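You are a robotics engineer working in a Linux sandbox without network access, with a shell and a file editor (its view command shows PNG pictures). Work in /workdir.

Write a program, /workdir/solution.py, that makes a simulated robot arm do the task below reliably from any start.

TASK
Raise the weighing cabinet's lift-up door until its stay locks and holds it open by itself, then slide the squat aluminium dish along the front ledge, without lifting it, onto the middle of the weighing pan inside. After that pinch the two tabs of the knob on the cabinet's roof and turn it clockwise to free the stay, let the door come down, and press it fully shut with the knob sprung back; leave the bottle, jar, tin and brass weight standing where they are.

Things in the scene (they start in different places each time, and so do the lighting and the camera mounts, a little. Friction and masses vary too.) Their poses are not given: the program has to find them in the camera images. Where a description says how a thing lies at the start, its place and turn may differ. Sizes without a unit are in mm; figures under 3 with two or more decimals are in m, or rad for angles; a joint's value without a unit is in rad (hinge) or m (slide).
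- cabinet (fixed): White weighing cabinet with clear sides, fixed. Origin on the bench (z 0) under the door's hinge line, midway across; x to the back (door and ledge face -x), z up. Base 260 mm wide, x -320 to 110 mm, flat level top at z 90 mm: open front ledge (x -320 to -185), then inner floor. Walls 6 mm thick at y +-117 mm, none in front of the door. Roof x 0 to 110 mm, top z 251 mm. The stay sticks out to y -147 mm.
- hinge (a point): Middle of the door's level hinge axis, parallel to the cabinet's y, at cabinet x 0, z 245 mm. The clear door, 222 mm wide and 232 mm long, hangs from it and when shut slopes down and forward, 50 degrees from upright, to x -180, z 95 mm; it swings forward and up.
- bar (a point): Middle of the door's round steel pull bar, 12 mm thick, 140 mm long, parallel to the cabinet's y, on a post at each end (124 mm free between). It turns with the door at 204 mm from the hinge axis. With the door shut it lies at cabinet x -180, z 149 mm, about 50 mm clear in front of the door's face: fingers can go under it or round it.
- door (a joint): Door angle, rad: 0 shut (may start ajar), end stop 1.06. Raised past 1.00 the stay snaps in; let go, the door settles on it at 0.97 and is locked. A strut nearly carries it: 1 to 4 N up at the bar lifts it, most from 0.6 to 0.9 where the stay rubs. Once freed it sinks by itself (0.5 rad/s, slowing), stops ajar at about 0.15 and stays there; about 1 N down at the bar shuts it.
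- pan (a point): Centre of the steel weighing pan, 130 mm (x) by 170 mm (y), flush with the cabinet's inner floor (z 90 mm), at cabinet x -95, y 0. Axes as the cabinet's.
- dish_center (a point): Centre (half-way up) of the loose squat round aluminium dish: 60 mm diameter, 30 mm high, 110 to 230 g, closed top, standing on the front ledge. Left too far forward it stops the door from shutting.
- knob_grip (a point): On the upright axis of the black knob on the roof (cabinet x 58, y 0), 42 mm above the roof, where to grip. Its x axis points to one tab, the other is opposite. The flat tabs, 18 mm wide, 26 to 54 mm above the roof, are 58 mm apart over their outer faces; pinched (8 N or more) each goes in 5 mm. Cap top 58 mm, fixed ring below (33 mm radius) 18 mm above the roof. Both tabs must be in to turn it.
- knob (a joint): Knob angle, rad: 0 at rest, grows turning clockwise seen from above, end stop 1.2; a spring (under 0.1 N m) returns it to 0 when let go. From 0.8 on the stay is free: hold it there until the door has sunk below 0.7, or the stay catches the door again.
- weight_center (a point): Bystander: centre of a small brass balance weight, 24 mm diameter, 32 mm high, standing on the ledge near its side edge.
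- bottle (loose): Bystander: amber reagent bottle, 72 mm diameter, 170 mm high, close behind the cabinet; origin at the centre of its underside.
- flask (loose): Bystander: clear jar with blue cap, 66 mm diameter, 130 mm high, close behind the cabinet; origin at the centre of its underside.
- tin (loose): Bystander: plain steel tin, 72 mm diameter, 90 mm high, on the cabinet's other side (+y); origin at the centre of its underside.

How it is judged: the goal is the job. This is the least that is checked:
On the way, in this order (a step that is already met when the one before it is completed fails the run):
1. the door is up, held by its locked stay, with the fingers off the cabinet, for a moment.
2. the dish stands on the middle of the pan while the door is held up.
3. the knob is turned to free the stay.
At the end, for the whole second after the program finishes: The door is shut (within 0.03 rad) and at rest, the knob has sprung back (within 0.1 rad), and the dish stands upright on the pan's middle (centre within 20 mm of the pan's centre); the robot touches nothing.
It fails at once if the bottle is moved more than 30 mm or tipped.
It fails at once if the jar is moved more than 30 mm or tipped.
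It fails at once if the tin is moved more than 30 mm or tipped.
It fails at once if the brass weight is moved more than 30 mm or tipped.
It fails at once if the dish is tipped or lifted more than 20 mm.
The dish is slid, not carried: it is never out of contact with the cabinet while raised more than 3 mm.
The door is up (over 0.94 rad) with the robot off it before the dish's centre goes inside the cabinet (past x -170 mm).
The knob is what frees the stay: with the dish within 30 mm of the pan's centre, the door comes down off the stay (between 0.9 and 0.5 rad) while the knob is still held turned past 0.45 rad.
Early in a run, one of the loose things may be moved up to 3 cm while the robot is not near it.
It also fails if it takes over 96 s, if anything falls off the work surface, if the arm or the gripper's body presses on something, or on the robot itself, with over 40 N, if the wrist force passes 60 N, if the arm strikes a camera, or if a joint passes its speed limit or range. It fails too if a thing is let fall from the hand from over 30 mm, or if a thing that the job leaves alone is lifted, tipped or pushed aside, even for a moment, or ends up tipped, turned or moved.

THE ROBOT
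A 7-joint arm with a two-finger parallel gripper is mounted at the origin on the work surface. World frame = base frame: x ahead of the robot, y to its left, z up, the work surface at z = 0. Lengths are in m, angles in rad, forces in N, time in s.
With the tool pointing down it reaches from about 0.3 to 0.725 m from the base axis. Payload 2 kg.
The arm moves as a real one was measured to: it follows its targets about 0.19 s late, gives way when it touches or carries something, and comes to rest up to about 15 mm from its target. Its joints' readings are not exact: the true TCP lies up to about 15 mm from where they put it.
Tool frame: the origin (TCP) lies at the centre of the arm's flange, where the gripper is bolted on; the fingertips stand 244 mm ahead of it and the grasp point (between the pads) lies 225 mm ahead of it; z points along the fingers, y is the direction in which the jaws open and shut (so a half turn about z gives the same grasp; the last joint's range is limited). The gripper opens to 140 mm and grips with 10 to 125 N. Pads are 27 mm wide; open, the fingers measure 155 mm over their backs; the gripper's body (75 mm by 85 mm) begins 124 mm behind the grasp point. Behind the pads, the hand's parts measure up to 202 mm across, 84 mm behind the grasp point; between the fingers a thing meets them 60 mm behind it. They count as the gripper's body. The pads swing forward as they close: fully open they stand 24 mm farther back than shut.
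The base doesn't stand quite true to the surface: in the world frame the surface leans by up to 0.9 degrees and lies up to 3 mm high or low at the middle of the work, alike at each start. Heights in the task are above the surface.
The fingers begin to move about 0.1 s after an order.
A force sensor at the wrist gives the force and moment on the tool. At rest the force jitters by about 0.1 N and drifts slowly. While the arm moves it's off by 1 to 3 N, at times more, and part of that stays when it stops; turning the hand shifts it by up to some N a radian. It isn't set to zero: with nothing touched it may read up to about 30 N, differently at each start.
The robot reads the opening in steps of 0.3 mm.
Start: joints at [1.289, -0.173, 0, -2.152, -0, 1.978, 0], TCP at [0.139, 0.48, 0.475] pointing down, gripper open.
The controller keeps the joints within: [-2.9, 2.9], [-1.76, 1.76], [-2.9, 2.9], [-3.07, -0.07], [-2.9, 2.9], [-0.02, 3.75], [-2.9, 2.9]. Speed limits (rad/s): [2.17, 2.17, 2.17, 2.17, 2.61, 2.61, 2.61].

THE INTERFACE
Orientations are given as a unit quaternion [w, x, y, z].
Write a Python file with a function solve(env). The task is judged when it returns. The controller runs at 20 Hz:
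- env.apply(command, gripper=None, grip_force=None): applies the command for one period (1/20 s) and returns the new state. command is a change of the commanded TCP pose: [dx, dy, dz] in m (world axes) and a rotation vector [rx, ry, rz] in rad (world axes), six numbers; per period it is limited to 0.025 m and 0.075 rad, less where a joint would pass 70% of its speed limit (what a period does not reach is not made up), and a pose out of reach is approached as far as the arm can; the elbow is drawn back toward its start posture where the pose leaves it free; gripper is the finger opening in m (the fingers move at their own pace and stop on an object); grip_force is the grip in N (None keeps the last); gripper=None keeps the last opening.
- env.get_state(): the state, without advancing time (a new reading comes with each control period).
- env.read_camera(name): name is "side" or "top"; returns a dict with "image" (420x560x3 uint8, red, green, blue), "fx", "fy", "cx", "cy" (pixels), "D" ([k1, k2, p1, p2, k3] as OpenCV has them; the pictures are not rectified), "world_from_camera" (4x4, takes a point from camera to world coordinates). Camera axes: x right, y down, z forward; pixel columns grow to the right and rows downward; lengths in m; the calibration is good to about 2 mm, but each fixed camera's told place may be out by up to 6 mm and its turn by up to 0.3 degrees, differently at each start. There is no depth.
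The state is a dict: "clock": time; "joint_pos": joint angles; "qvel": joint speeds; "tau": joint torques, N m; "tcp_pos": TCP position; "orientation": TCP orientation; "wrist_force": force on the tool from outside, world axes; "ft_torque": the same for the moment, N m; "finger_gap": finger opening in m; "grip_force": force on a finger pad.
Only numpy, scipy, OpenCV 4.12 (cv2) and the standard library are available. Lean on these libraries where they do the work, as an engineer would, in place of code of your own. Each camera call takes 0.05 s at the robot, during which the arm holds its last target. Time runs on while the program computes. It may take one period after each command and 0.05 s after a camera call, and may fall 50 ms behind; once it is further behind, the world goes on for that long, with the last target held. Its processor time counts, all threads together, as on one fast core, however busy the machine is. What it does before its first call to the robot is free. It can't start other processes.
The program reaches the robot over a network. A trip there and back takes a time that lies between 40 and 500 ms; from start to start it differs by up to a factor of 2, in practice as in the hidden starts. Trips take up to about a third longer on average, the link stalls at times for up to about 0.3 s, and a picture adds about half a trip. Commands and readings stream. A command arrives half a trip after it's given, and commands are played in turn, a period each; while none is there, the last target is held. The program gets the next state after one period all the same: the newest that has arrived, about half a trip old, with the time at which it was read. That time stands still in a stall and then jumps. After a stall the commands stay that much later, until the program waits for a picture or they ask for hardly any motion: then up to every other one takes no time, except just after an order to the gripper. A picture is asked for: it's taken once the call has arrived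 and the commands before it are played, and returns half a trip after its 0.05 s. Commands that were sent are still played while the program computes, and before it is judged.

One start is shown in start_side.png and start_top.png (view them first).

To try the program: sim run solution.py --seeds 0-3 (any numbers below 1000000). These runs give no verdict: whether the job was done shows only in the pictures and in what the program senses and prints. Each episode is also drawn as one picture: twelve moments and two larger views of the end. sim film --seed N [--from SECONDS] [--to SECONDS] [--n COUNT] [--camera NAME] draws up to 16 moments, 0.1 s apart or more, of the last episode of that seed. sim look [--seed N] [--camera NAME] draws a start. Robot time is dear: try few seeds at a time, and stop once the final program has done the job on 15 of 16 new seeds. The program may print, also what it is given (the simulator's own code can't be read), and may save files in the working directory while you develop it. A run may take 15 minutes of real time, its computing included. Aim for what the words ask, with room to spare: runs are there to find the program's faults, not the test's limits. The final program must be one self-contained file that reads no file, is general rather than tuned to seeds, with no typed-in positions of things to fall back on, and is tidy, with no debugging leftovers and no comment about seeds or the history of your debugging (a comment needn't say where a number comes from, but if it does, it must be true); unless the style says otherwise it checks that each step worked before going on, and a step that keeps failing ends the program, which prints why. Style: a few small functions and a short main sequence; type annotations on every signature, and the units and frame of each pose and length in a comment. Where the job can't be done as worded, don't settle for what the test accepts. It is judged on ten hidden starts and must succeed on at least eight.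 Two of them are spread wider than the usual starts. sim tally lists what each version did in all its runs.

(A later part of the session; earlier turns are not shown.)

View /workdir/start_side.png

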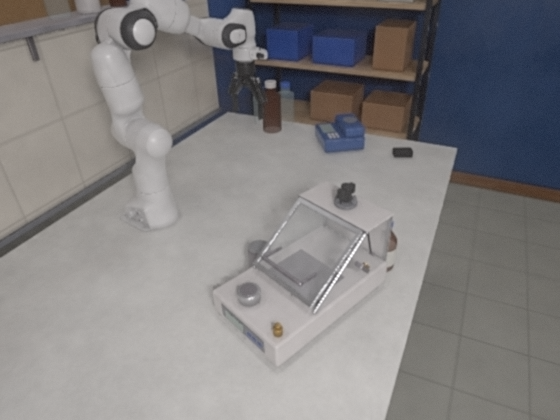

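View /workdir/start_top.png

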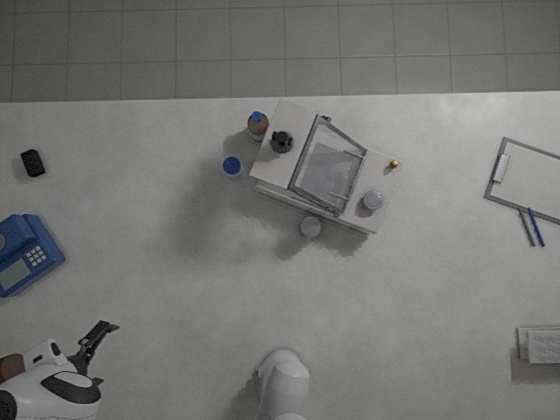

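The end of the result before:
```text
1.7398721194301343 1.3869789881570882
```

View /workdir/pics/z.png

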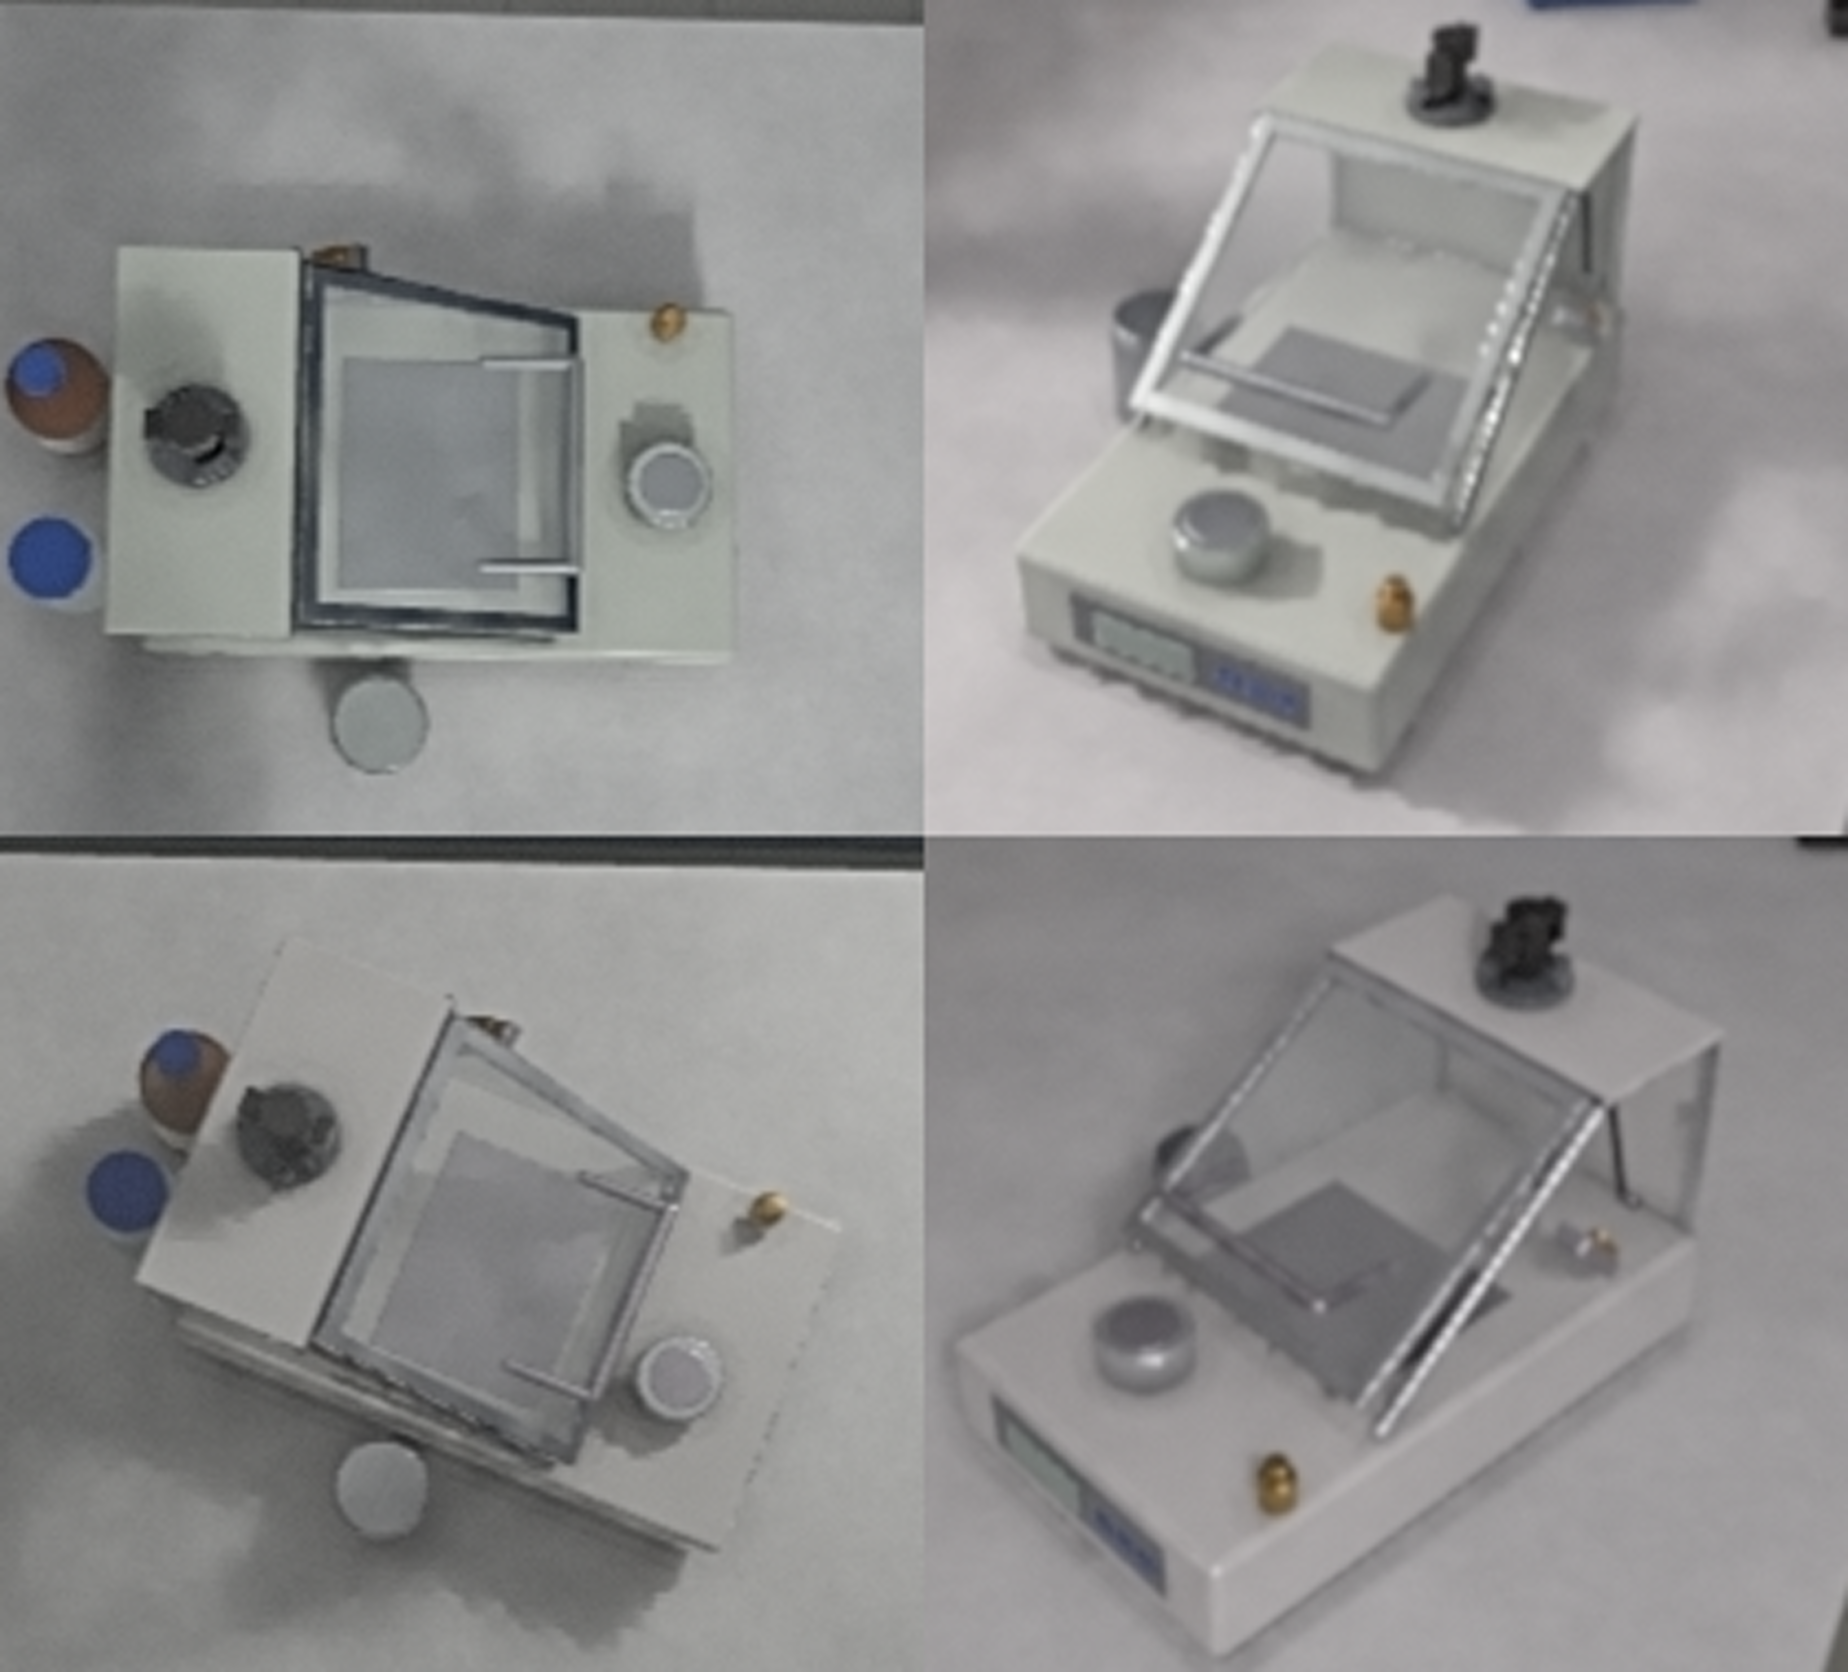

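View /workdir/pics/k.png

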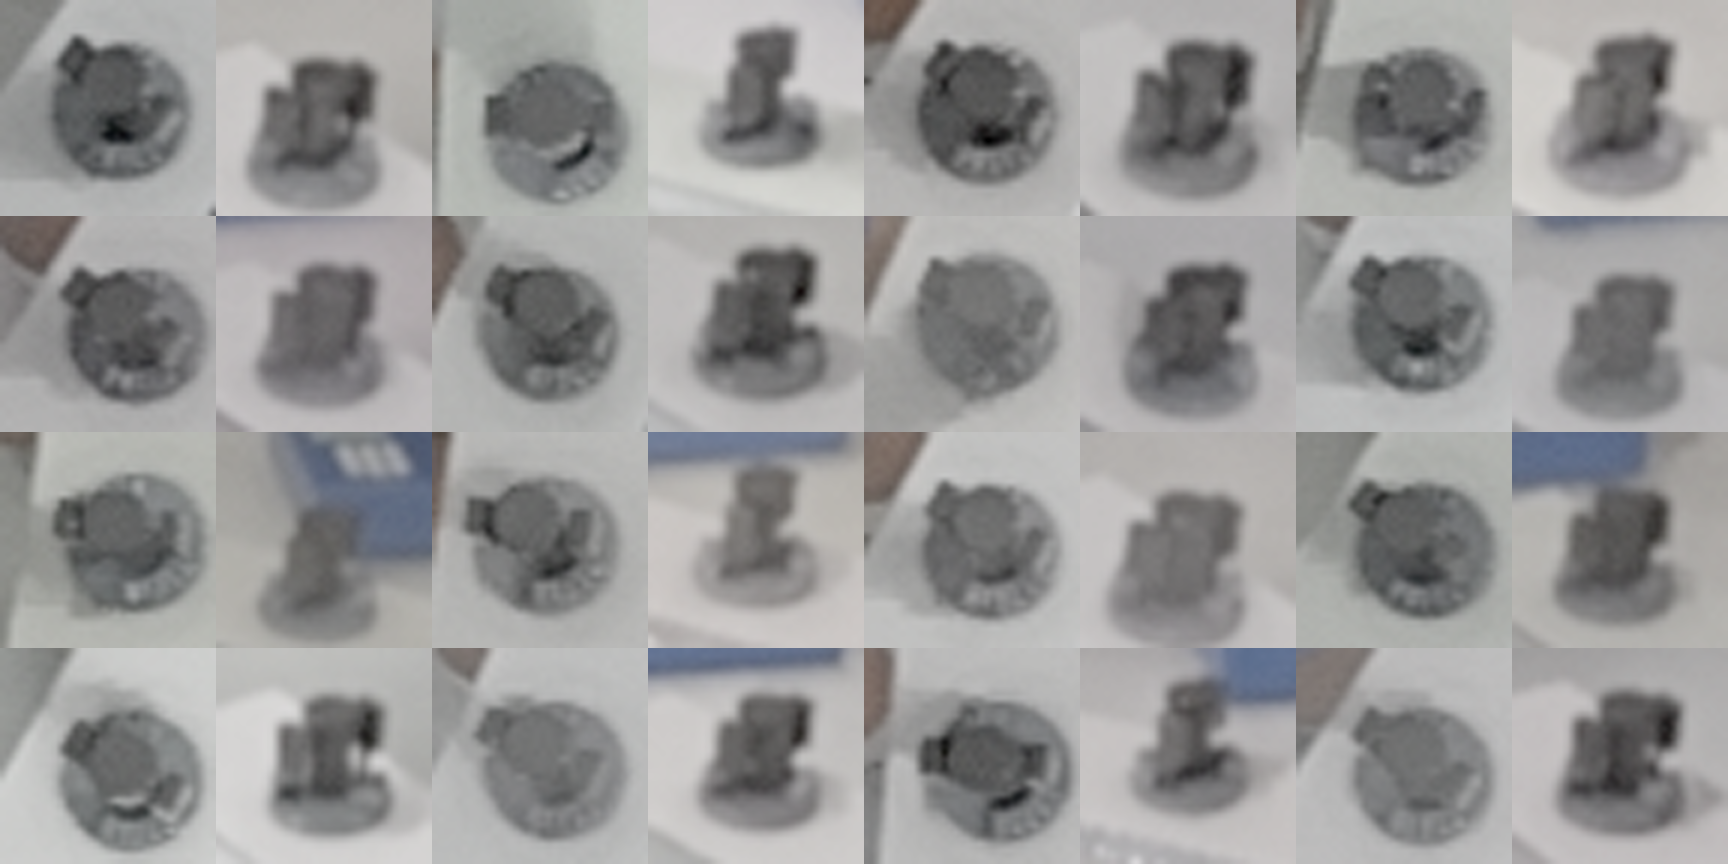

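```bash
cd /workdir; cat > vis.py <<'E'
import numpy as np, cv2, pickle, time
from scipy.spatial.transform import Rotation as Rot
from scipy.optimize import least_squares, minimize
from scipy.ndimage import map_coordinates
class View:
    def __init__(s,shots):
        c=shots[0]
        s.rgb=np.mean([x['image'] for x in shots],0).astype(np.float32)
        s.log=np.log(s.rgb.mean(2)+10)
        s.K=np.array([[c['fx'],0,c['cx']],[0,c['fy'],c['cy']],[0,0,1]]);s.D=np.asarray(c['D'],float)
        s.T=np.array(c['world_from_camera'])
        g=cv2.GaussianBlur(s.log,(0,0),0.7)
        s.gx=cv2.Sobel(g,-1,1,0,scale=1/8);s.gy=cv2.Sobel(g,-1,0,1,scale=1/8)
    def project(s,P):
        Pc=(P.reshape(-1,3)-s.T[:3,3])@s.T[:3,:3]
        xy=Pc[:,:2]/Pc[:,2:]
        xy=xy*(1+s.D[0]*(xy**2).sum(1,keepdims=True))
        return (xy*[s.K[0,0],s.K[1,1]]+s.K[:2,2]).reshape(*P.shape[:-1],2)
    def at_height(s,uv,z):
        xy=cv2.undistortPoints(np.array(uv,float).reshape(-1,1,2),s.K,s.D).reshape(-1,2)
        d=np.c_[xy,np.ones(len(xy))]@s.T[:3,:3].T
        return s.T[:3,3]+d*((z-s.T[2,3])/d[:,2:])
def samp(im,uv):
    return map_coordinates(im,[uv[...,1],uv[...,0]],order=1,mode='nearest')
def poly(pts,step=.008):
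    P=[];T=[]
    pts=np.array(pts,float)/1000
    for a,b in zip(pts[:-1],pts[1:]):
        L=np.linalg.norm(b-a);n=max(1,int(L/step))
        P.append(a+np.outer((np.arange(n)+.5)/n,b-a));T.append(np.tile((b-a)/L,(n,1)))
    return np.stack([np.vstack(P),np.vstack(P)+.001*np.vstack(T)],1)
def ring(c,r,n=24):
    a=np.linspace(0,2*np.pi,n,endpoint=False)[:,None]+[0,.02]
    return (np.array(c)+r*np.stack([np.cos(a),np.sin(a),0*a],-1))/1000
def rect(x0,x1,y,z): return poly([(x0,-y,z),(x1,-y,z),(x1,y,z),(x0,y,z),(x0,-y,z)])
BODY=np.vstack([rect(0,110,120,251),poly([(110,-130,90),(-320,-130,90),(-320,130,90),(-150,130,90)]),rect(-160,-30,85,90),ring((58,0,260),33)])
def pose(p):
    T=np.eye(4);T[:3,:3]=Rot.from_rotvec([p[4],p[5],0]).as_matrix()@Rot.from_rotvec([0,0,p[2]]).as_matrix();T[:3,3]=p[0],p[1],p[3];return T
def xf(T,P): return P@T[:3,:3].T+T[:3,3]
def normals(v,E):
    uv=v.project(E);t=uv[...,1,:]-uv[...,0,:];t/=np.linalg.norm(t,axis=-1,keepdims=True)+1e-9
    return uv[...,0,:],np.stack([t[...,1],-t[...,0]],-1)
def across(v,uv,n): return samp(v.gx,uv)*n[...,0]+samp(v.gy,uv)*n[...,1]
def score(v,E):
    g=np.abs(across(v,*normals(v,E)));return (g/(g+.02)).mean(-1)
def load(s):
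    d=pickle.load(open(f'data/s{s}.pkl','rb'));return [View(d['top']),View(d['side'])]
def coarse(vs):
    top=vs[0]
    blob=cv2.GaussianBlur(top.log,(0,0),14)-cv2.GaussianBlur(top.log,(0,0),6)
    pk=np.argwhere((blob==cv2.dilate(blob,np.ones((15,15))))&(blob>.1))[:,::-1]
    K=top.at_height(pk,.275)
    K=K[(np.hypot(K[:,0],K[:,1])>.3)&(np.hypot(K[:,0],K[:,1])<.9)]
    best=[]
    for k in K:
        ps=[[k[0]-.058*np.cos(a),k[1]-.058*np.sin(a),a,0,0,0] for a in np.radians(np.arange(-180,180,2))]
        E=np.array([xf(pose(p),BODY[::3]) for p in ps])
        sc=sum(score(v,E) for v in vs)
        best.append((sc.max(),ps[sc.argmax()]))
    best.sort(reverse=True);return best
def draw(v,Es,box,f=4):
    im=cv2.resize(v.rgb[...,::-1].astype(np.uint8),None,fx=f,fy=f,interpolation=cv2.INTER_CUBIC)
    for E,col in Es:
        for u in v.project(E[:,0]): cv2.circle(im,tuple(np.round((u+.5)*f-.5).astype(int)),1,col,-1)
    c=(v.project(np.array(box[0])[None])[0]*f).astype(int);h=box[1]*f
    return cv2.getRectSubPix(im,(2*h,2*h),tuple(map(float,c)))
if __name__=='__main__':
    ims=[]
    for s in range(16):
        vs=load(s);b=coarse(vs);print(s,np.round([x[0] for x in b[:4]],2),np.round(b[0][1][:3],3))
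        if s in(1,6):
            T=pose(b[0][1]);ims.append(np.hstack([draw(v,[(xf(T,BODY),(0,0,255))],(xf(T,np.array([-.1,0,.12])),105)) for v in vs]))
    cv2.imwrite('pics/z.png',np.vstack(ims))
E
python3 vis.py
```

View /workdir/pics/z.png

```text
0 [1.13 0.83 0.81 0.8 ] [ 0.663 -0.01   0.977]
1 [1.16 0.93 0.92 0.9 ] [0.559 0.035 1.571]
2 [1.14 0.88 0.87 0.86] [ 0.642 -0.072  1.047]
3 [1.23 0.89 0.89 0.86] [ 0.646 -0.102  1.326]
4 [1.13 0.84 0.83 0.82] [0.638 0.085 1.012]
5 [1.27 0.92 0.92 0.87] [ 0.679 -0.029  1.152]
6 [0.97 0.94 0.88 0.85] [ 0.628 -0.018  1.222]
7 [1.16 0.83 0.79 0.78] [0.616 0.045 1.117]
8 [1.05 0.87 0.81 0.8 ] [0.57  0.143 1.466]
9 [1.11 0.8  0.8  0.78] [0.652 0.12  1.466]
10 [1.   0.84 0.79 0.79] [ 0.662 -0.03   1.082]
11 [1.03 0.93 0.87 0.87] [0.65  0.133 1.012]
12 [1.22 0.86 0.85 0.84] [0.523 0.027 1.082]
13 [1.06 0.94 0.85 0.84] [0.651 0.113 1.082]
14 [1.2  0.86 0.85 0.83] [0.556 0.112 1.536]
15 [1.15 0.87 0.86 0.86] [0.646 0.03  1.012]
```

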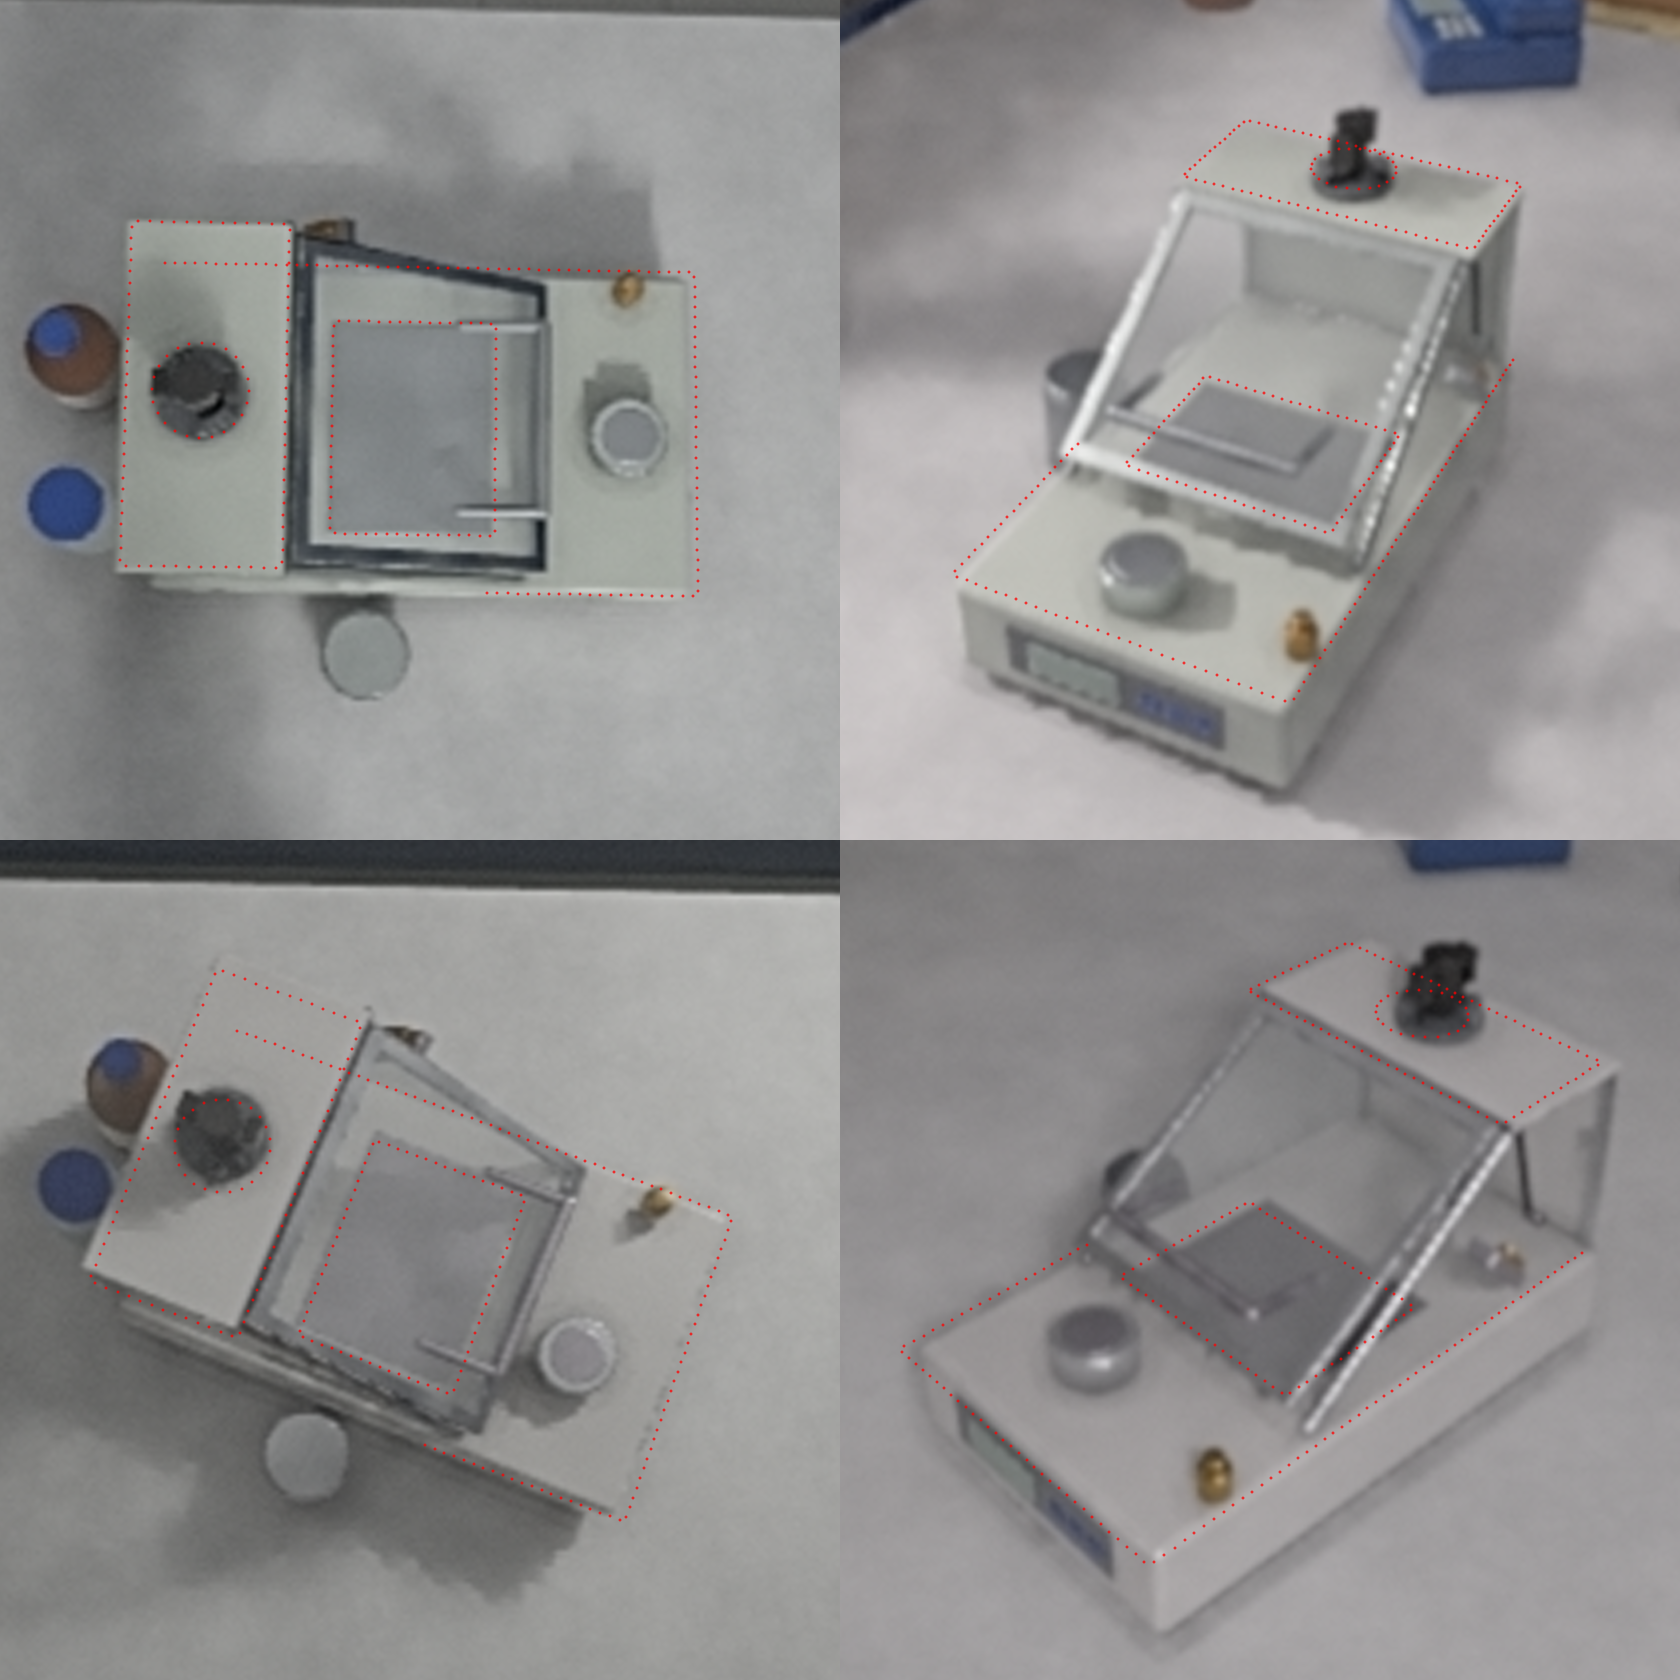

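```bash
cd /workdir; cat > vis2.py <<'E'
from vis import *
def score(v,E,shift=0,soft=.012):
    uv,n=normals(v,E);uv=uv+shift
    gx,gy=samp(v.gx,uv),samp(v.gy,uv)
    a=np.abs(gx*n[...,0]+gy*n[...,1]);b=np.abs(gx*n[...,1]-gy*n[...,0])
    return ((a-b)/(np.hypot(a,b)+soft)).mean(-1)
ROOF=rect(0,110,123,251)
PAN=rect(-160,-30,85,90)
TOPM=np.vstack([ROOF,PAN,poly([(-190,-130,88),(-320,-130,88),(-320,130,88),(-100,130,88)]),ring((58,0,262),33)])
SIDEM=np.vstack([ROOF,PAN,poly([(110,-130,88),(-320,-130,88),(-320,130,88),(-190,130,88)]),poly([(-320,130,85),(-320,130,8),(-320,-130,8),(110,-130,8),(110,-130,85)]),poly([(-320,-130,85),(-320,-130,8)])])
M=[TOPM,SIDEM]
def grid(r,st): 
    a=np.arange(-r,r+.01,st);return np.stack(np.meshgrid(a,a),-1).reshape(-1,1,2)
def fit(vs):
    top=vs[0]
    blob=cv2.GaussianBlur(top.log,(0,0),14)-cv2.GaussianBlur(top.log,(0,0),6)
    pk=np.argwhere((blob==cv2.dilate(blob,np.ones((15,15))))&(blob>.15))[:,::-1]
    K=top.at_height(pk,.275)
    K=K[(np.hypot(K[:,0],K[:,1])>.3)&(np.hypot(K[:,0],K[:,1])<.9)]
    best=[]
    for k in K:
        ps=[[k[0]-.058*np.cos(a),k[1]-.058*np.sin(a),a,0,0,0] for a in np.radians(np.arange(-180,180,3))]
        sc=sum(score(v,np.array([xf(pose(p),m[::2]) for p in ps])) for v,m in zip(vs,M))
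        best.append((sc.max(),ps[sc.argmax()],k))
    best.sort(key=lambda x:-x[0]);out=[]
    for _,p,k in best[:3]:
      o=[]
      for a in p[2]+np.radians(np.arange(-6,6.1,1.5)):
        q=[k[0]-.058*np.cos(a),k[1]-.058*np.sin(a),a,0,0,0];G=grid(8,1)
        sc=[score(v,xf(pose(q),m[::2]),G) for v,m in zip(vs,M)]
        o.append((sum(x.max() for x in sc),q,[G[x.argmax(),0] for x in sc]))
      out.append(max(o,key=lambda x:x[0]))
    sc,q,sh=max(out,key=lambda x:x[0])
    S=np.array([.003,.003,.01,.003,.01,.01,1,1,1,1]);x0=np.r_[q,sh[0],sh[1]]
    def cost(z):
        x=x0+z*S
        return -sum(score(v,xf(pose(x),m),x[6+2*i:8+2*i],.03) for i,(v,m) in enumerate(zip(vs,M)))+.002*((x[6:]/2)**2).sum()+.002*((x[3:6]/[.004,.012,.012])**2).sum()
    r=minimize(cost,np.zeros(10),method='BFGS',options=dict(eps=.05,maxiter=60,gtol=1e-4))
    x=x0+r.x*S
    for i,v in enumerate(vs): v.K[:2,2]+=x[6+2*i:8+2*i]
    return x,[b[0] for b in best[:3]],[o[0] for o in out],r
if __name__=='__main__':
    ims=[];X={}
    for s in range(16):
        vs=load(s);t=time.time();x,b,o,r=fit(vs);X[s]=x
        print(s,np.round(b,2),np.round(o,2),np.round(x,3).tolist(),round(r.fun,2),r.nfev,round(time.time()-t,2))
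        if s in(1,6):
            T=pose(x);ims.append(np.hstack([draw(v,[(xf(T,m),(0,0,255))],(xf(T,np.array([-.1,0,.12])),105)) for v,m in zip(vs,M)]))
    cv2.imwrite('pics/z.png',np.vstack(ims));pickle.dump(X,open('data/X.pkl','wb'))
E
python3 vis2.py
```

View /workdir/pics/z.png

```text
0 [0.85 0.2  0.18] [1.2  0.29 0.29] [0.663, -0.01, 0.961, -0.002, 0.011, -0.003, -0.44, -2.678, 1.88, 0.392] -1.0 638 0.54
1 [1.   0.27 0.23] [1.15 0.39 0.31] [0.557, 0.034, 1.568, -0.001, 0.008, -0.003, -1.59, -0.376, -0.411, 1.042] -0.95 605 0.61
2 [0.86 0.21 0.2 ] [1.09 0.3  0.39] [0.64, -0.071, 1.021, -0.002, 0.008, -0.001, -0.435, -2.144, 4.073, 0.399] -0.89 518 0.63
3 [0.99 0.22 0.22] [1.21 0.39 0.32] [0.647, -0.101, 1.326, -0.002, 0.011, -0.009, 0.079, -0.853, 4.548, 0.324] -1.05 835 0.75
4 [0.86 0.22 0.2 ] [1.11 0.31 0.38] [0.64, 0.085, 1.001, -0.002, 0.02, -0.005, -1.346, -1.979, 3.224, 0.385] -0.97 736 0.66
5 [0.98 0.36 0.26] [1.13 0.47 0.47] [0.677, -0.029, 1.129, -0.001, 0.001, -0.002, -0.784, -2.12, 2.887, -1.036] -0.9 473 0.63
6 [0.7  0.3  0.22] [0.96 0.55 0.31] [0.626, -0.016, 1.184, -0.002, 0.011, -0.001, -0.984, -2.998, 3.627, -1.61] -0.79 614 0.71
7 [0.86 0.22 0.18] [1.05 0.37 0.26] [0.615, 0.045, 1.099, 0.0, 0.0, 0.0, 1.087, -2.031, 2.981, -0.023] -0.83 386 0.56
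8 [0.72 0.23 0.21] [1.02 0.42 0.37] [0.569, 0.142, 1.462, 0.0, -0.004, 0.0, -0.824, -2.292, 3.506, 0.64] -0.8 606 0.76
9 [0.73 0.27 0.25] [1.14 0.41 0.42] [0.651, 0.12, 1.456, -0.001, 0.009, 0.002, -2.198, -1.734, -1.899, -1.499] -0.95 584 0.62
10 [0.72 0.21 0.21] [1.11 0.32 0.46] [0.662, -0.029, 1.04, -0.0, 0.019, -0.007, -0.921, -1.835, 3.745, -0.481] -0.94 506 0.59
11 [0.72 0.25 0.19] [1.09 0.31 0.31] [0.649, 0.133, 0.985, -0.001, 0.001, 0.004, -1.043, -1.757, 4.088, -0.919] -0.87 561 0.67
12 [0.93 0.23 0.21] [1.17 0.29 0.3 ] [0.523, 0.027, 1.068, -0.0, 0.011, -0.007, -1.213, -0.639, -0.726, 0.024] -1.02 628 0.65
13 [0.79 0.31 0.28] [1.06 0.39 0.38] [0.653, 0.112, 1.126, -0.001, -0.001, -0.002, -1.303, -2.203, -0.19, -0.866] -0.81 883 0.71
14 [1.07 0.25 0.21] [1.18 0.41 0.36] [0.554, 0.111, 1.52, -0.006, -0.007, -0.002, 0.168, -1.625, -0.803, 0.152] -0.96 771 0.68
15 [0.82 0.28 0.21] [1.05 0.38 0.26] [0.645, 0.03, 0.989, -0.001, 0.006, -0.008, -1.454, -1.871, 1.738, -0.405] -0.86 606 0.55
```

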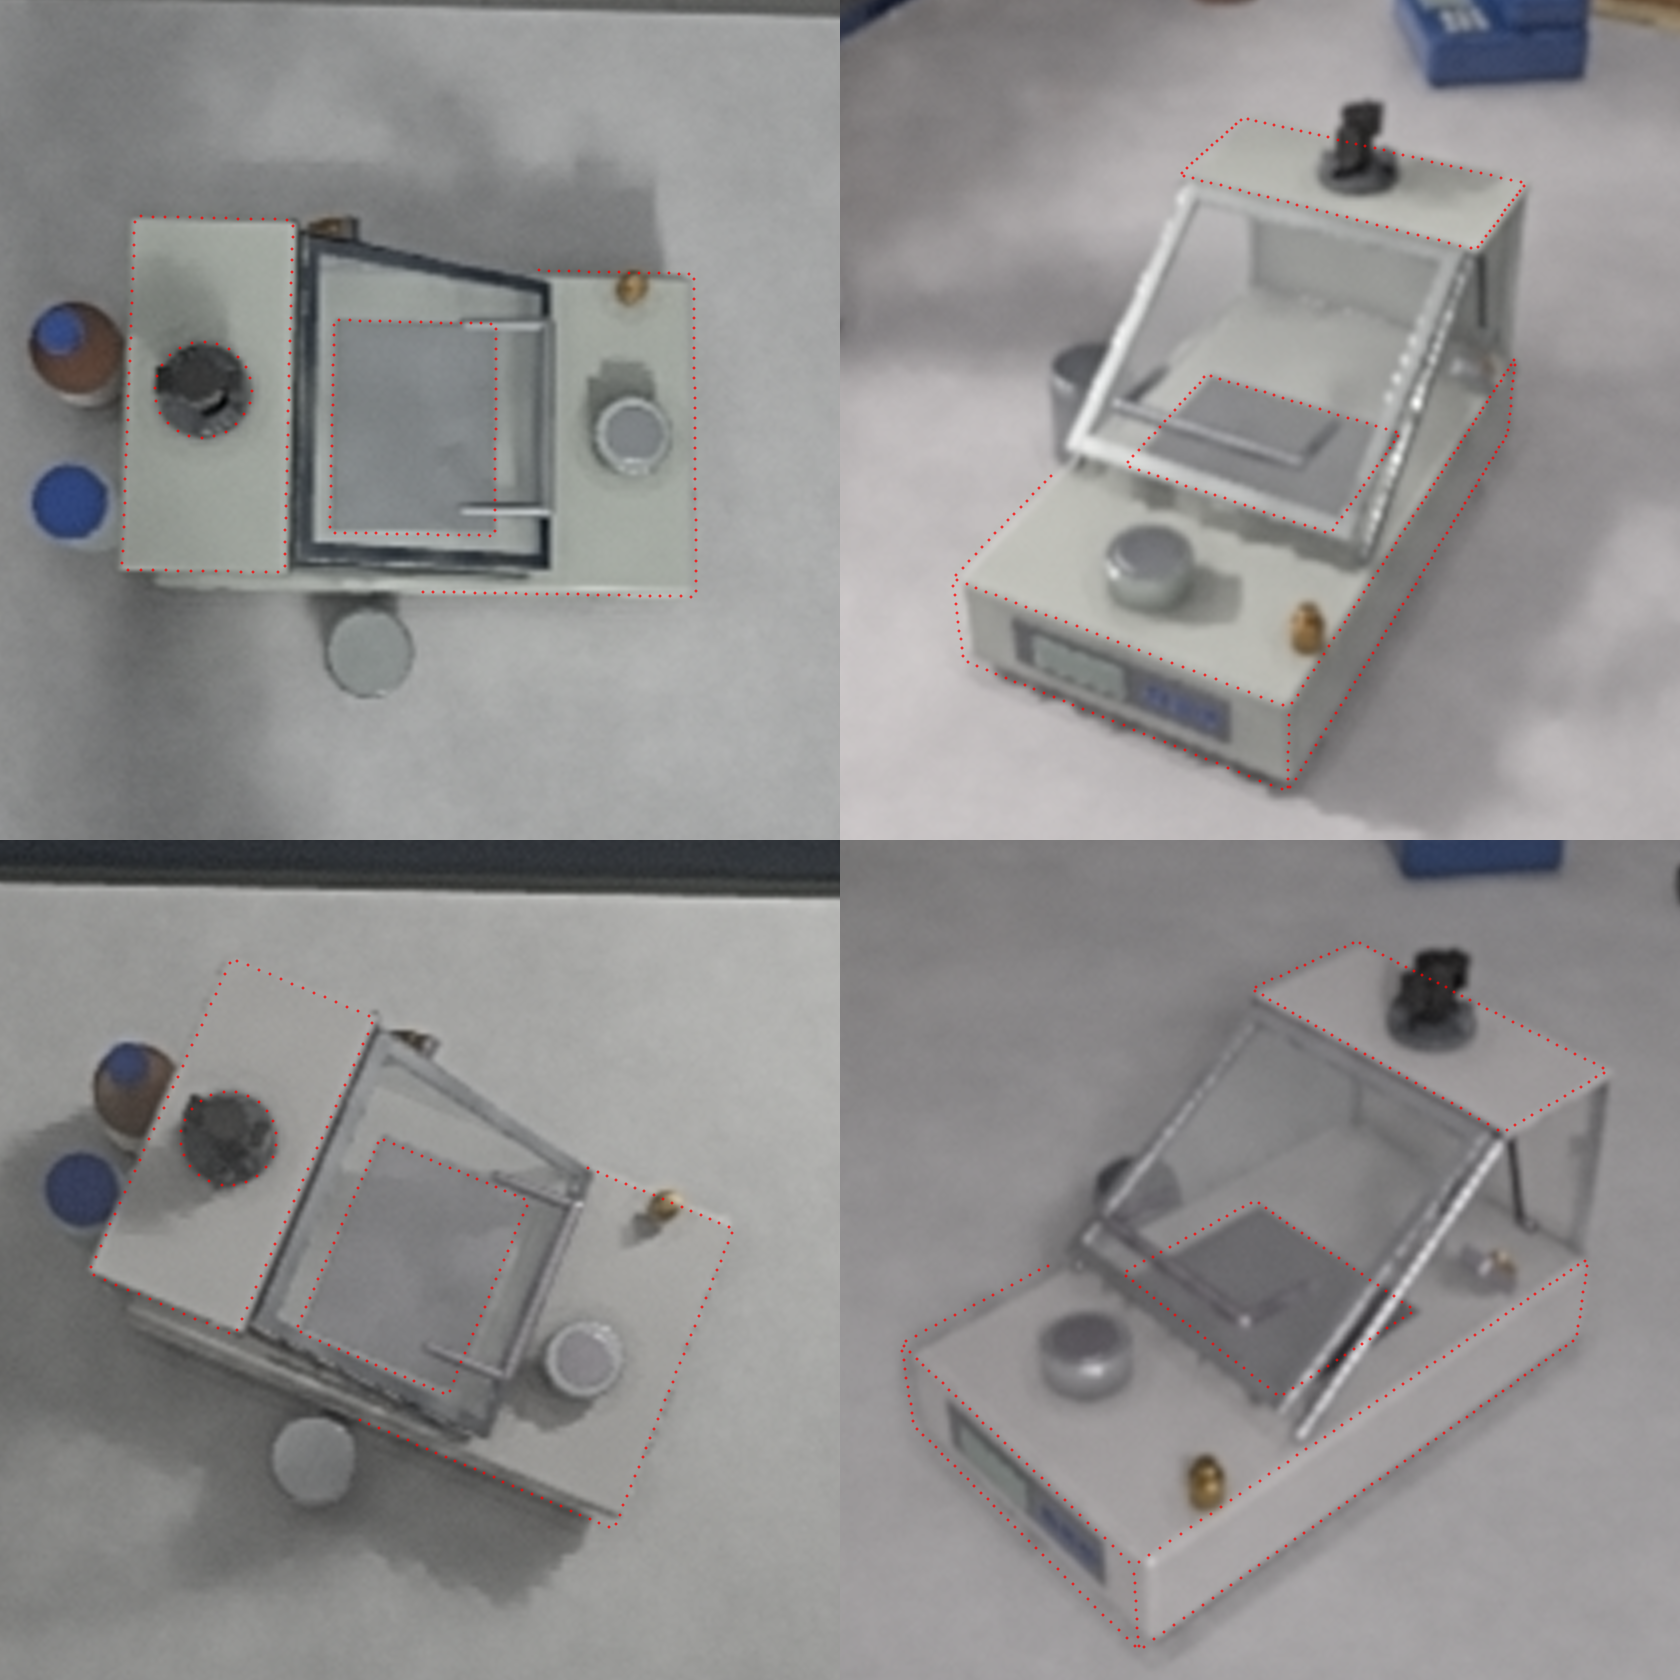

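```bash
cd /workdir; cat > kin.py <<'E'
import numpy as np,pickle
from scipy.spatial.transform import Rotation as Rot, Slerp
DH=[(0,.333,0),(0,0,-np.pi/2),(0,.316,np.pi/2),(.0825,0,np.pi/2),(-.0825,.384,-np.pi/2),(0,0,np.pi/2),(.088,.107,np.pi/2)]
Q0=np.array([1.289,-.173,0,-2.152,0,1.978,0])
def fk(q):
    T=np.eye(4);F=[]
    for (a,d,al),t in zip(DH,q):
        ca,sa,c,s=np.cos(al),np.sin(al),np.cos(t),np.sin(t)
        T=T@np.array([[c,-s,0,a],[s*ca,c*ca,-sa,-d*sa],[s*sa,c*sa,ca,d*ca],[0,0,0,1]]);F.append(T)
    return F
def jac(F): return np.array([np.r_[np.cross(f[:3,2],F[-1][:3,3]-f[:3,3]),f[:3,2]] for f in F]).T
def go(q,p,R):
    T=fk(q)[-1];sl=Slerp([0,1],Rot.from_matrix([T[:3,:3],R]));p0=T[:3,3]
    for u in np.r_[np.linspace(0,1,60),np.ones(20)]:
        F=fk(q);J=jac(F);e=np.r_[p0+u*(p-p0)-F[-1][:3,3],(sl(u)*Rot.from_matrix(F[-1][:3,:3]).inv()).as_rotvec()]
        Ji=J.T@np.linalg.inv(J@J.T+1e-4*np.eye(6));q=q+Ji@e+.05*(np.eye(7)-np.linalg.pinv(J)@J)@(Q0-q)
    return q,np.linalg.norm(e)
def tool(yaw,tilt,spin): return (Rot.from_euler('z',yaw)*Rot.from_euler('y',-tilt)*Rot.from_euler('x',np.pi)*Rot.from_euler('z',spin)).as_matrix()
if __name__=='__main__':
  print(fk(Q0)[-1].round(3))
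  X=pickle.load(open('data/X.pkl','rb'))
  for s in (1,3,5,11,12,8):
    x=X[s];C=Rot.from_euler('z',x[2]).as_matrix();o=np.r_[x[:2],0];q=Q0;print(s,x[:3].round(2))
    for name,pt,t,sp in [('bar0',(-.18,0,.149),20,90),('bar1',(-.172,0,.354),20,90),('out',(-.33,0,.3),40,135),('d0',(-.33,0,.115),60,180),('d1',(-.135,0,.115),60,180),('d0',(-.33,0,.2),60,180),('up',(-.3,0,.42),20,120),('knob',(.058,0,.4),0,90),('knob',(.058,0,.293),0,90),('turn',(.058,0,.293),0,150)]:
        R=tool(x[2],np.radians(t),np.radians(sp));p=o+C@pt-.225*R[:,2];q,e=go(q,p,R);F=fk(q)
        print('  ',name,q.round(2),round(e,3),'wrist',(C.T@(F[5][:3,3]-o)).round(2),'elbow',(C.T@(F[3][:3,3]-o)).round(2))
E
python3 kin.py
```

```text
[[ 0.278  0.961 -0.     0.139]
 [ 0.961 -0.278 -0.001  0.48 ]
 [-0.001  0.    -1.     0.475]
 [ 0.     0.     0.     1.   ]]
1 [0.56 0.03 1.57]
   bar0 [ 0.18  0.32 -0.65 -1.87  0.54  1.91 -0.71] 0.0 wrist [-0.24  0.07  0.48] elbow [-0.06  0.39  0.61]
   bar1 [ 0.16  0.21 -0.67 -1.49  0.43  1.48 -0.51] 0.0 wrist [-0.25  0.08  0.68] elbow [-0.07  0.42  0.63]
   out [-0.87  0.97  0.33 -0.47  0.33  1.01  0.29] 0.001 wrist [-0.51  0.08  0.58] elbow [-0.25  0.34  0.45]
   d0 [-0.88  1.67  0.51  0.12  0.32  0.83  1.07] 0.028 wrist [-0.58  0.13  0.31] elbow [-0.25  0.33  0.23]
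   d1 [-0.31  1.76  1.15  0.69 -0.24  0.73  1.09] 0.0 wrist [-0.4   0.08  0.32] elbow [-0.05  0.24  0.24]
   d0 [-1.04  1.16  0.54 -0.67  0.31  1.08  1.01] 0.101 wrist [-0.57  0.09  0.4 ] elbow [-0.29  0.36  0.39]
   up [-0.55  0.64 -0.19 -0.58  0.44  1.03  0.01] 0.0 wrist [-0.37  0.08  0.75] elbow [-0.18  0.35  0.54]
   knob [ 0.69  0.04 -0.54 -1.53  0.02  1.56  0.15] 0.0 wrist [0.04 0.09 0.73] elbow [-0.01  0.47  0.65]
   knob [ 0.72  0.01 -0.56 -1.83  0.    1.84  0.16] 0.0 wrist [0.04 0.09 0.63] elbow [-0.02  0.47  0.65]
   turn [ 0.73  0.01 -0.57 -1.83  0.    1.84  1.21] 0.0 wrist [0.04 0.09 0.63] elbow [-0.02  0.47  0.65]
3 [ 0.65 -0.1   1.33]
   bar0 [-0.18  0.57 -0.51 -1.5   0.61  1.8  -0.6 ] 0.0 wrist [-0.25  0.07  0.48] elbow [-0.08  0.42  0.56]
   bar1 [-0.34  0.53 -0.4  -0.99  0.52  1.35 -0.38] 0.0 wrist [-0.25  0.08  0.68] elbow [-0.11  0.43  0.57]
   out [-0.53  1.95  0.55  1.42 -0.03  0.26  0.56] 0.132 wrist [-0.32  0.34  0.47] elbow [-0.09  0.38  0.15]
   d0 [-1.21  1.13  0.43 -0.92  0.37  1.31  0.94] 0.376 wrist [-0.54  0.15  0.32] elbow [-0.3   0.44  0.4 ]
   d1 [-0.64  0.94 -0.21 -1.16  1.    1.38  0.81] 0.0 wrist [-0.39  0.06  0.33] elbow [-0.19  0.38  0.45]
   d0 [-1.51  0.85  0.71 -1.49  0.25  1.55  1.07] 0.141 wrist [-0.5   0.2   0.36] elbow [-0.31  0.52  0.49]
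   up [-0.86  0.78  0.37 -0.47  0.06  1.1   0.22] 0.143 wrist [-0.36  0.12  0.71] elbow [-0.19  0.41  0.5 ]
   knob [ 0.2   0.48 -0.43 -0.94  0.2   1.38  0.09] 0.0 wrist [0.05 0.09 0.73] elbow [0.   0.45 0.58]
   knob [ 0.35  0.38 -0.53 -1.39  0.19  1.72  0.07] 0.0 wrist [0.05 0.09 0.63] elbow [0.01 0.48 0.6 ]
   turn [ 0.43  0.4  -0.64 -1.39  0.24  1.71  1.09] 0.0 wrist [0.05 0.09 0.63] elbow [0.02 0.48 0.6 ]
5 [ 0.68 -0.03  1.13]
   bar0 [ 0.11  0.37 -0.65 -1.83  0.64  2.02 -0.38] 0.0 wrist [-0.26  0.08  0.47] elbow [-0.21  0.45  0.6 ]
   bar1 [ 0.08  0.26 -0.66 -1.45  0.5   1.61 -0.15] 0.0 wrist [-0.27  0.09  0.67] elbow [-0.23  0.47  0.62]
   out [-0.46  0.49 -0.56 -1.34  0.84  1.37  0.21] 0.0 wrist [-0.51  0.07  0.58] elbow [-0.31  0.41  0.58]
   d0 [-0.72  0.85 -0.35 -1.35  1.06  1.38  0.72] 0.0 wrist [-0.58  0.06  0.34] elbow [-0.37  0.35  0.48]
   d1 [-0.32  0.65 -0.42 -1.74  1.23  1.63  0.73] 0.0 wrist [-0.39  0.06  0.34] elbow [-0.27  0.37  0.54]
   d0 [-0.7   0.74 -0.4  -1.33  1.06  1.29  0.81] 0.0 wrist [-0.59  0.06  0.42] elbow [-0.36  0.37  0.51]
   up [-0.3   0.4  -0.57 -1.06  0.56  1.29  0.24] 0.0 wrist [-0.39  0.08  0.74] elbow [-0.28  0.43  0.6 ]
   knob [ 0.02  1.   -0.2   0.02  0.21  0.99  0.47] 0.02 wrist [-0.    0.1   0.71] elbow [-0.14  0.34  0.43]
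   knob [ 0.05  1.23  0.09  0.2  -0.1   1.04  0.47] 0.0 wrist [0.02 0.08 0.62] elbow [-0.1   0.34  0.36]
   turn [ 0.05  1.23  0.16  0.2  -0.17  1.04  1.51] 0.0 wrist [0.02 0.08 0.62] elbow [-0.1   0.34  0.36]
11 [0.65 0.13 0.99]
   bar0 [ 0.6  -0.04 -0.76 -2.33  0.43  2.4   0.11] 0.0 wrist [-0.3   0.09  0.46] elbow [-0.45  0.4   0.65]
   bar1 [ 0.6  -0.26 -0.71 -1.98  0.15  1.95  0.44] 0.0 wrist [-0.32  0.08  0.65] elbow [-0.51  0.42  0.65]
   out [ 0.33 -0.44 -0.92 -2.27  0.39  2.    0.66] 0.0 wrist [-0.53  0.09  0.56] elbow [-0.58  0.47  0.64]
   d0 [-0.08  0.34 -0.8  -2.31  1.22  1.68  0.51] 0.0 wrist [-0.58  0.04  0.35] elbow [-0.44  0.3   0.61]
   d1 [ 0.24  0.27 -0.65 -2.36  1.52  1.97  0.64] 0.0 wrist [-0.39  0.05  0.34] elbow [-0.39  0.33  0.62]
   d0 [ 0.11  0.1  -0.98 -2.32  1.07  1.71  0.71] 0.0 wrist [-0.58  0.06  0.42] elbow [-0.47  0.36  0.64]
   up [ 0.43 -0.39 -0.71 -1.89  0.08  1.7   0.84] 0.0 wrist [-0.44  0.08  0.72] elbow [-0.55  0.45  0.65]
   knob [ 0.31  0.81 -0.23 -0.34  0.18  1.15  0.81] 0.045 wrist [-0.02  0.07  0.72] elbow [-0.26  0.27  0.49]
   knob [ 0.27  1.23  0.07  0.18 -0.08  1.05  0.84] 0.0 wrist [-0.01  0.06  0.62] elbow [-0.22  0.26  0.36]
   turn [ 0.28  1.23  0.14  0.18 -0.16  1.05  1.88] 0.0 wrist [-0.01  0.06  0.62] elbow [-0.21  0.26  0.36]
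12 [0.52 0.03 1.07]
   bar0 [ 0.43 -0.34 -0.91 -2.51  0.11  2.31 -0.02] 0.0 wrist [-0.29  0.09  0.46] elbow [-0.36  0.43  0.65]
   bar1 [ 0.43 -0.54 -0.75 -2.13 -0.02  1.81  0.25] 0.0 wrist [-0.31  0.09  0.66] elbow [-0.4   0.47  0.63]
   out [ 0.35 -0.4  -1.24 -2.08  0.28  1.7   0.4 ] 0.0 wrist [-0.52  0.08  0.58] elbow [-0.4   0.45  0.63]
   d0 [ 0.94 -0.8  -2.01 -2.12  0.18  1.91  0.98] 0.0 wrist [-0.59  0.07  0.32] elbow [-0.53  0.4   0.53]
   d1 [ 1.09 -0.62 -1.85 -2.46  0.55  2.27  0.91] 0.0 wrist [-0.4   0.07  0.33] elbow [-0.48  0.36  0.58]
   d0 [ 0.81 -0.68 -1.84 -2.1   0.28  1.78  1.03] 0.0 wrist [-0.59  0.08  0.41] elbow [-0.5   0.42  0.57]
   up [ 0.33 -0.5  -0.86 -1.86 -0.02  1.53  0.56] 0.0 wrist [-0.42  0.09  0.73] elbow [-0.39  0.47  0.64]
   knob [ 0.7   0.01 -0.57 -1.56  0.    1.57  0.64] 0.0 wrist [0.01 0.07 0.73] elbow [-0.22  0.38  0.65]
   knob [ 0.72 -0.02 -0.57 -1.87 -0.01  1.85  0.65] 0.0 wrist [0.   0.07 0.62] elbow [-0.23  0.38  0.65]
   turn [ 0.7  -0.02 -0.56 -1.87 -0.01  1.85  1.7 ] 0.0 wrist [0.   0.07 0.62] elbow [-0.23  0.38  0.65]
8 [0.57 0.14 1.46]
   bar0 [ 0.46  0.15 -0.73 -2.1   0.52  2.09 -0.44] 0.0 wrist [-0.26  0.08  0.47] elbow [-0.19  0.43  0.64]
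   bar1 [ 0.54 -0.03 -0.78 -1.75  0.33  1.68 -0.18] 0.0 wrist [-0.27  0.09  0.67] elbow [-0.22  0.48  0.65]
   out [-0.15  0.37 -0.64 -1.52  0.75  1.35  0.08] 0.0 wrist [-0.5   0.07  0.59] elbow [-0.26  0.38  0.6 ]
   d0 [-0.47  0.77 -0.4  -1.49  0.97  1.33  0.58] 0.0 wrist [-0.58  0.05  0.34] elbow [-0.33  0.3   0.51]
   d1 [-0.04  0.52 -0.48 -1.94  1.13  1.6   0.6 ] 0.0 wrist [-0.39  0.05  0.34] elbow [-0.23  0.33  0.57]
   d0 [-0.44  0.66 -0.45 -1.47  0.97  1.23  0.67] 0.0 wrist [-0.58  0.05  0.43] elbow [-0.32  0.32  0.54]
   up [ 0.15  0.18 -0.72 -1.36  0.44  1.35  0.12] 0.0 wrist [-0.38  0.08  0.74] elbow [-0.23  0.42  0.63]
   knob [ 0.72  0.22 -0.46 -1.31  0.1   1.51  0.38] 0.0 wrist [0.03 0.08 0.73] elbow [-0.12  0.43  0.63]
   knob [ 0.77  0.17 -0.47 -1.65  0.08  1.8   0.39] 0.0 wrist [0.02 0.08 0.63] elbow [-0.13  0.44  0.63]
   turn [ 0.83  0.17 -0.54 -1.65  0.09  1.8   1.43] 0.0 wrist [0.03 0.08 0.63] elbow [-0.13  0.44  0.63]
```

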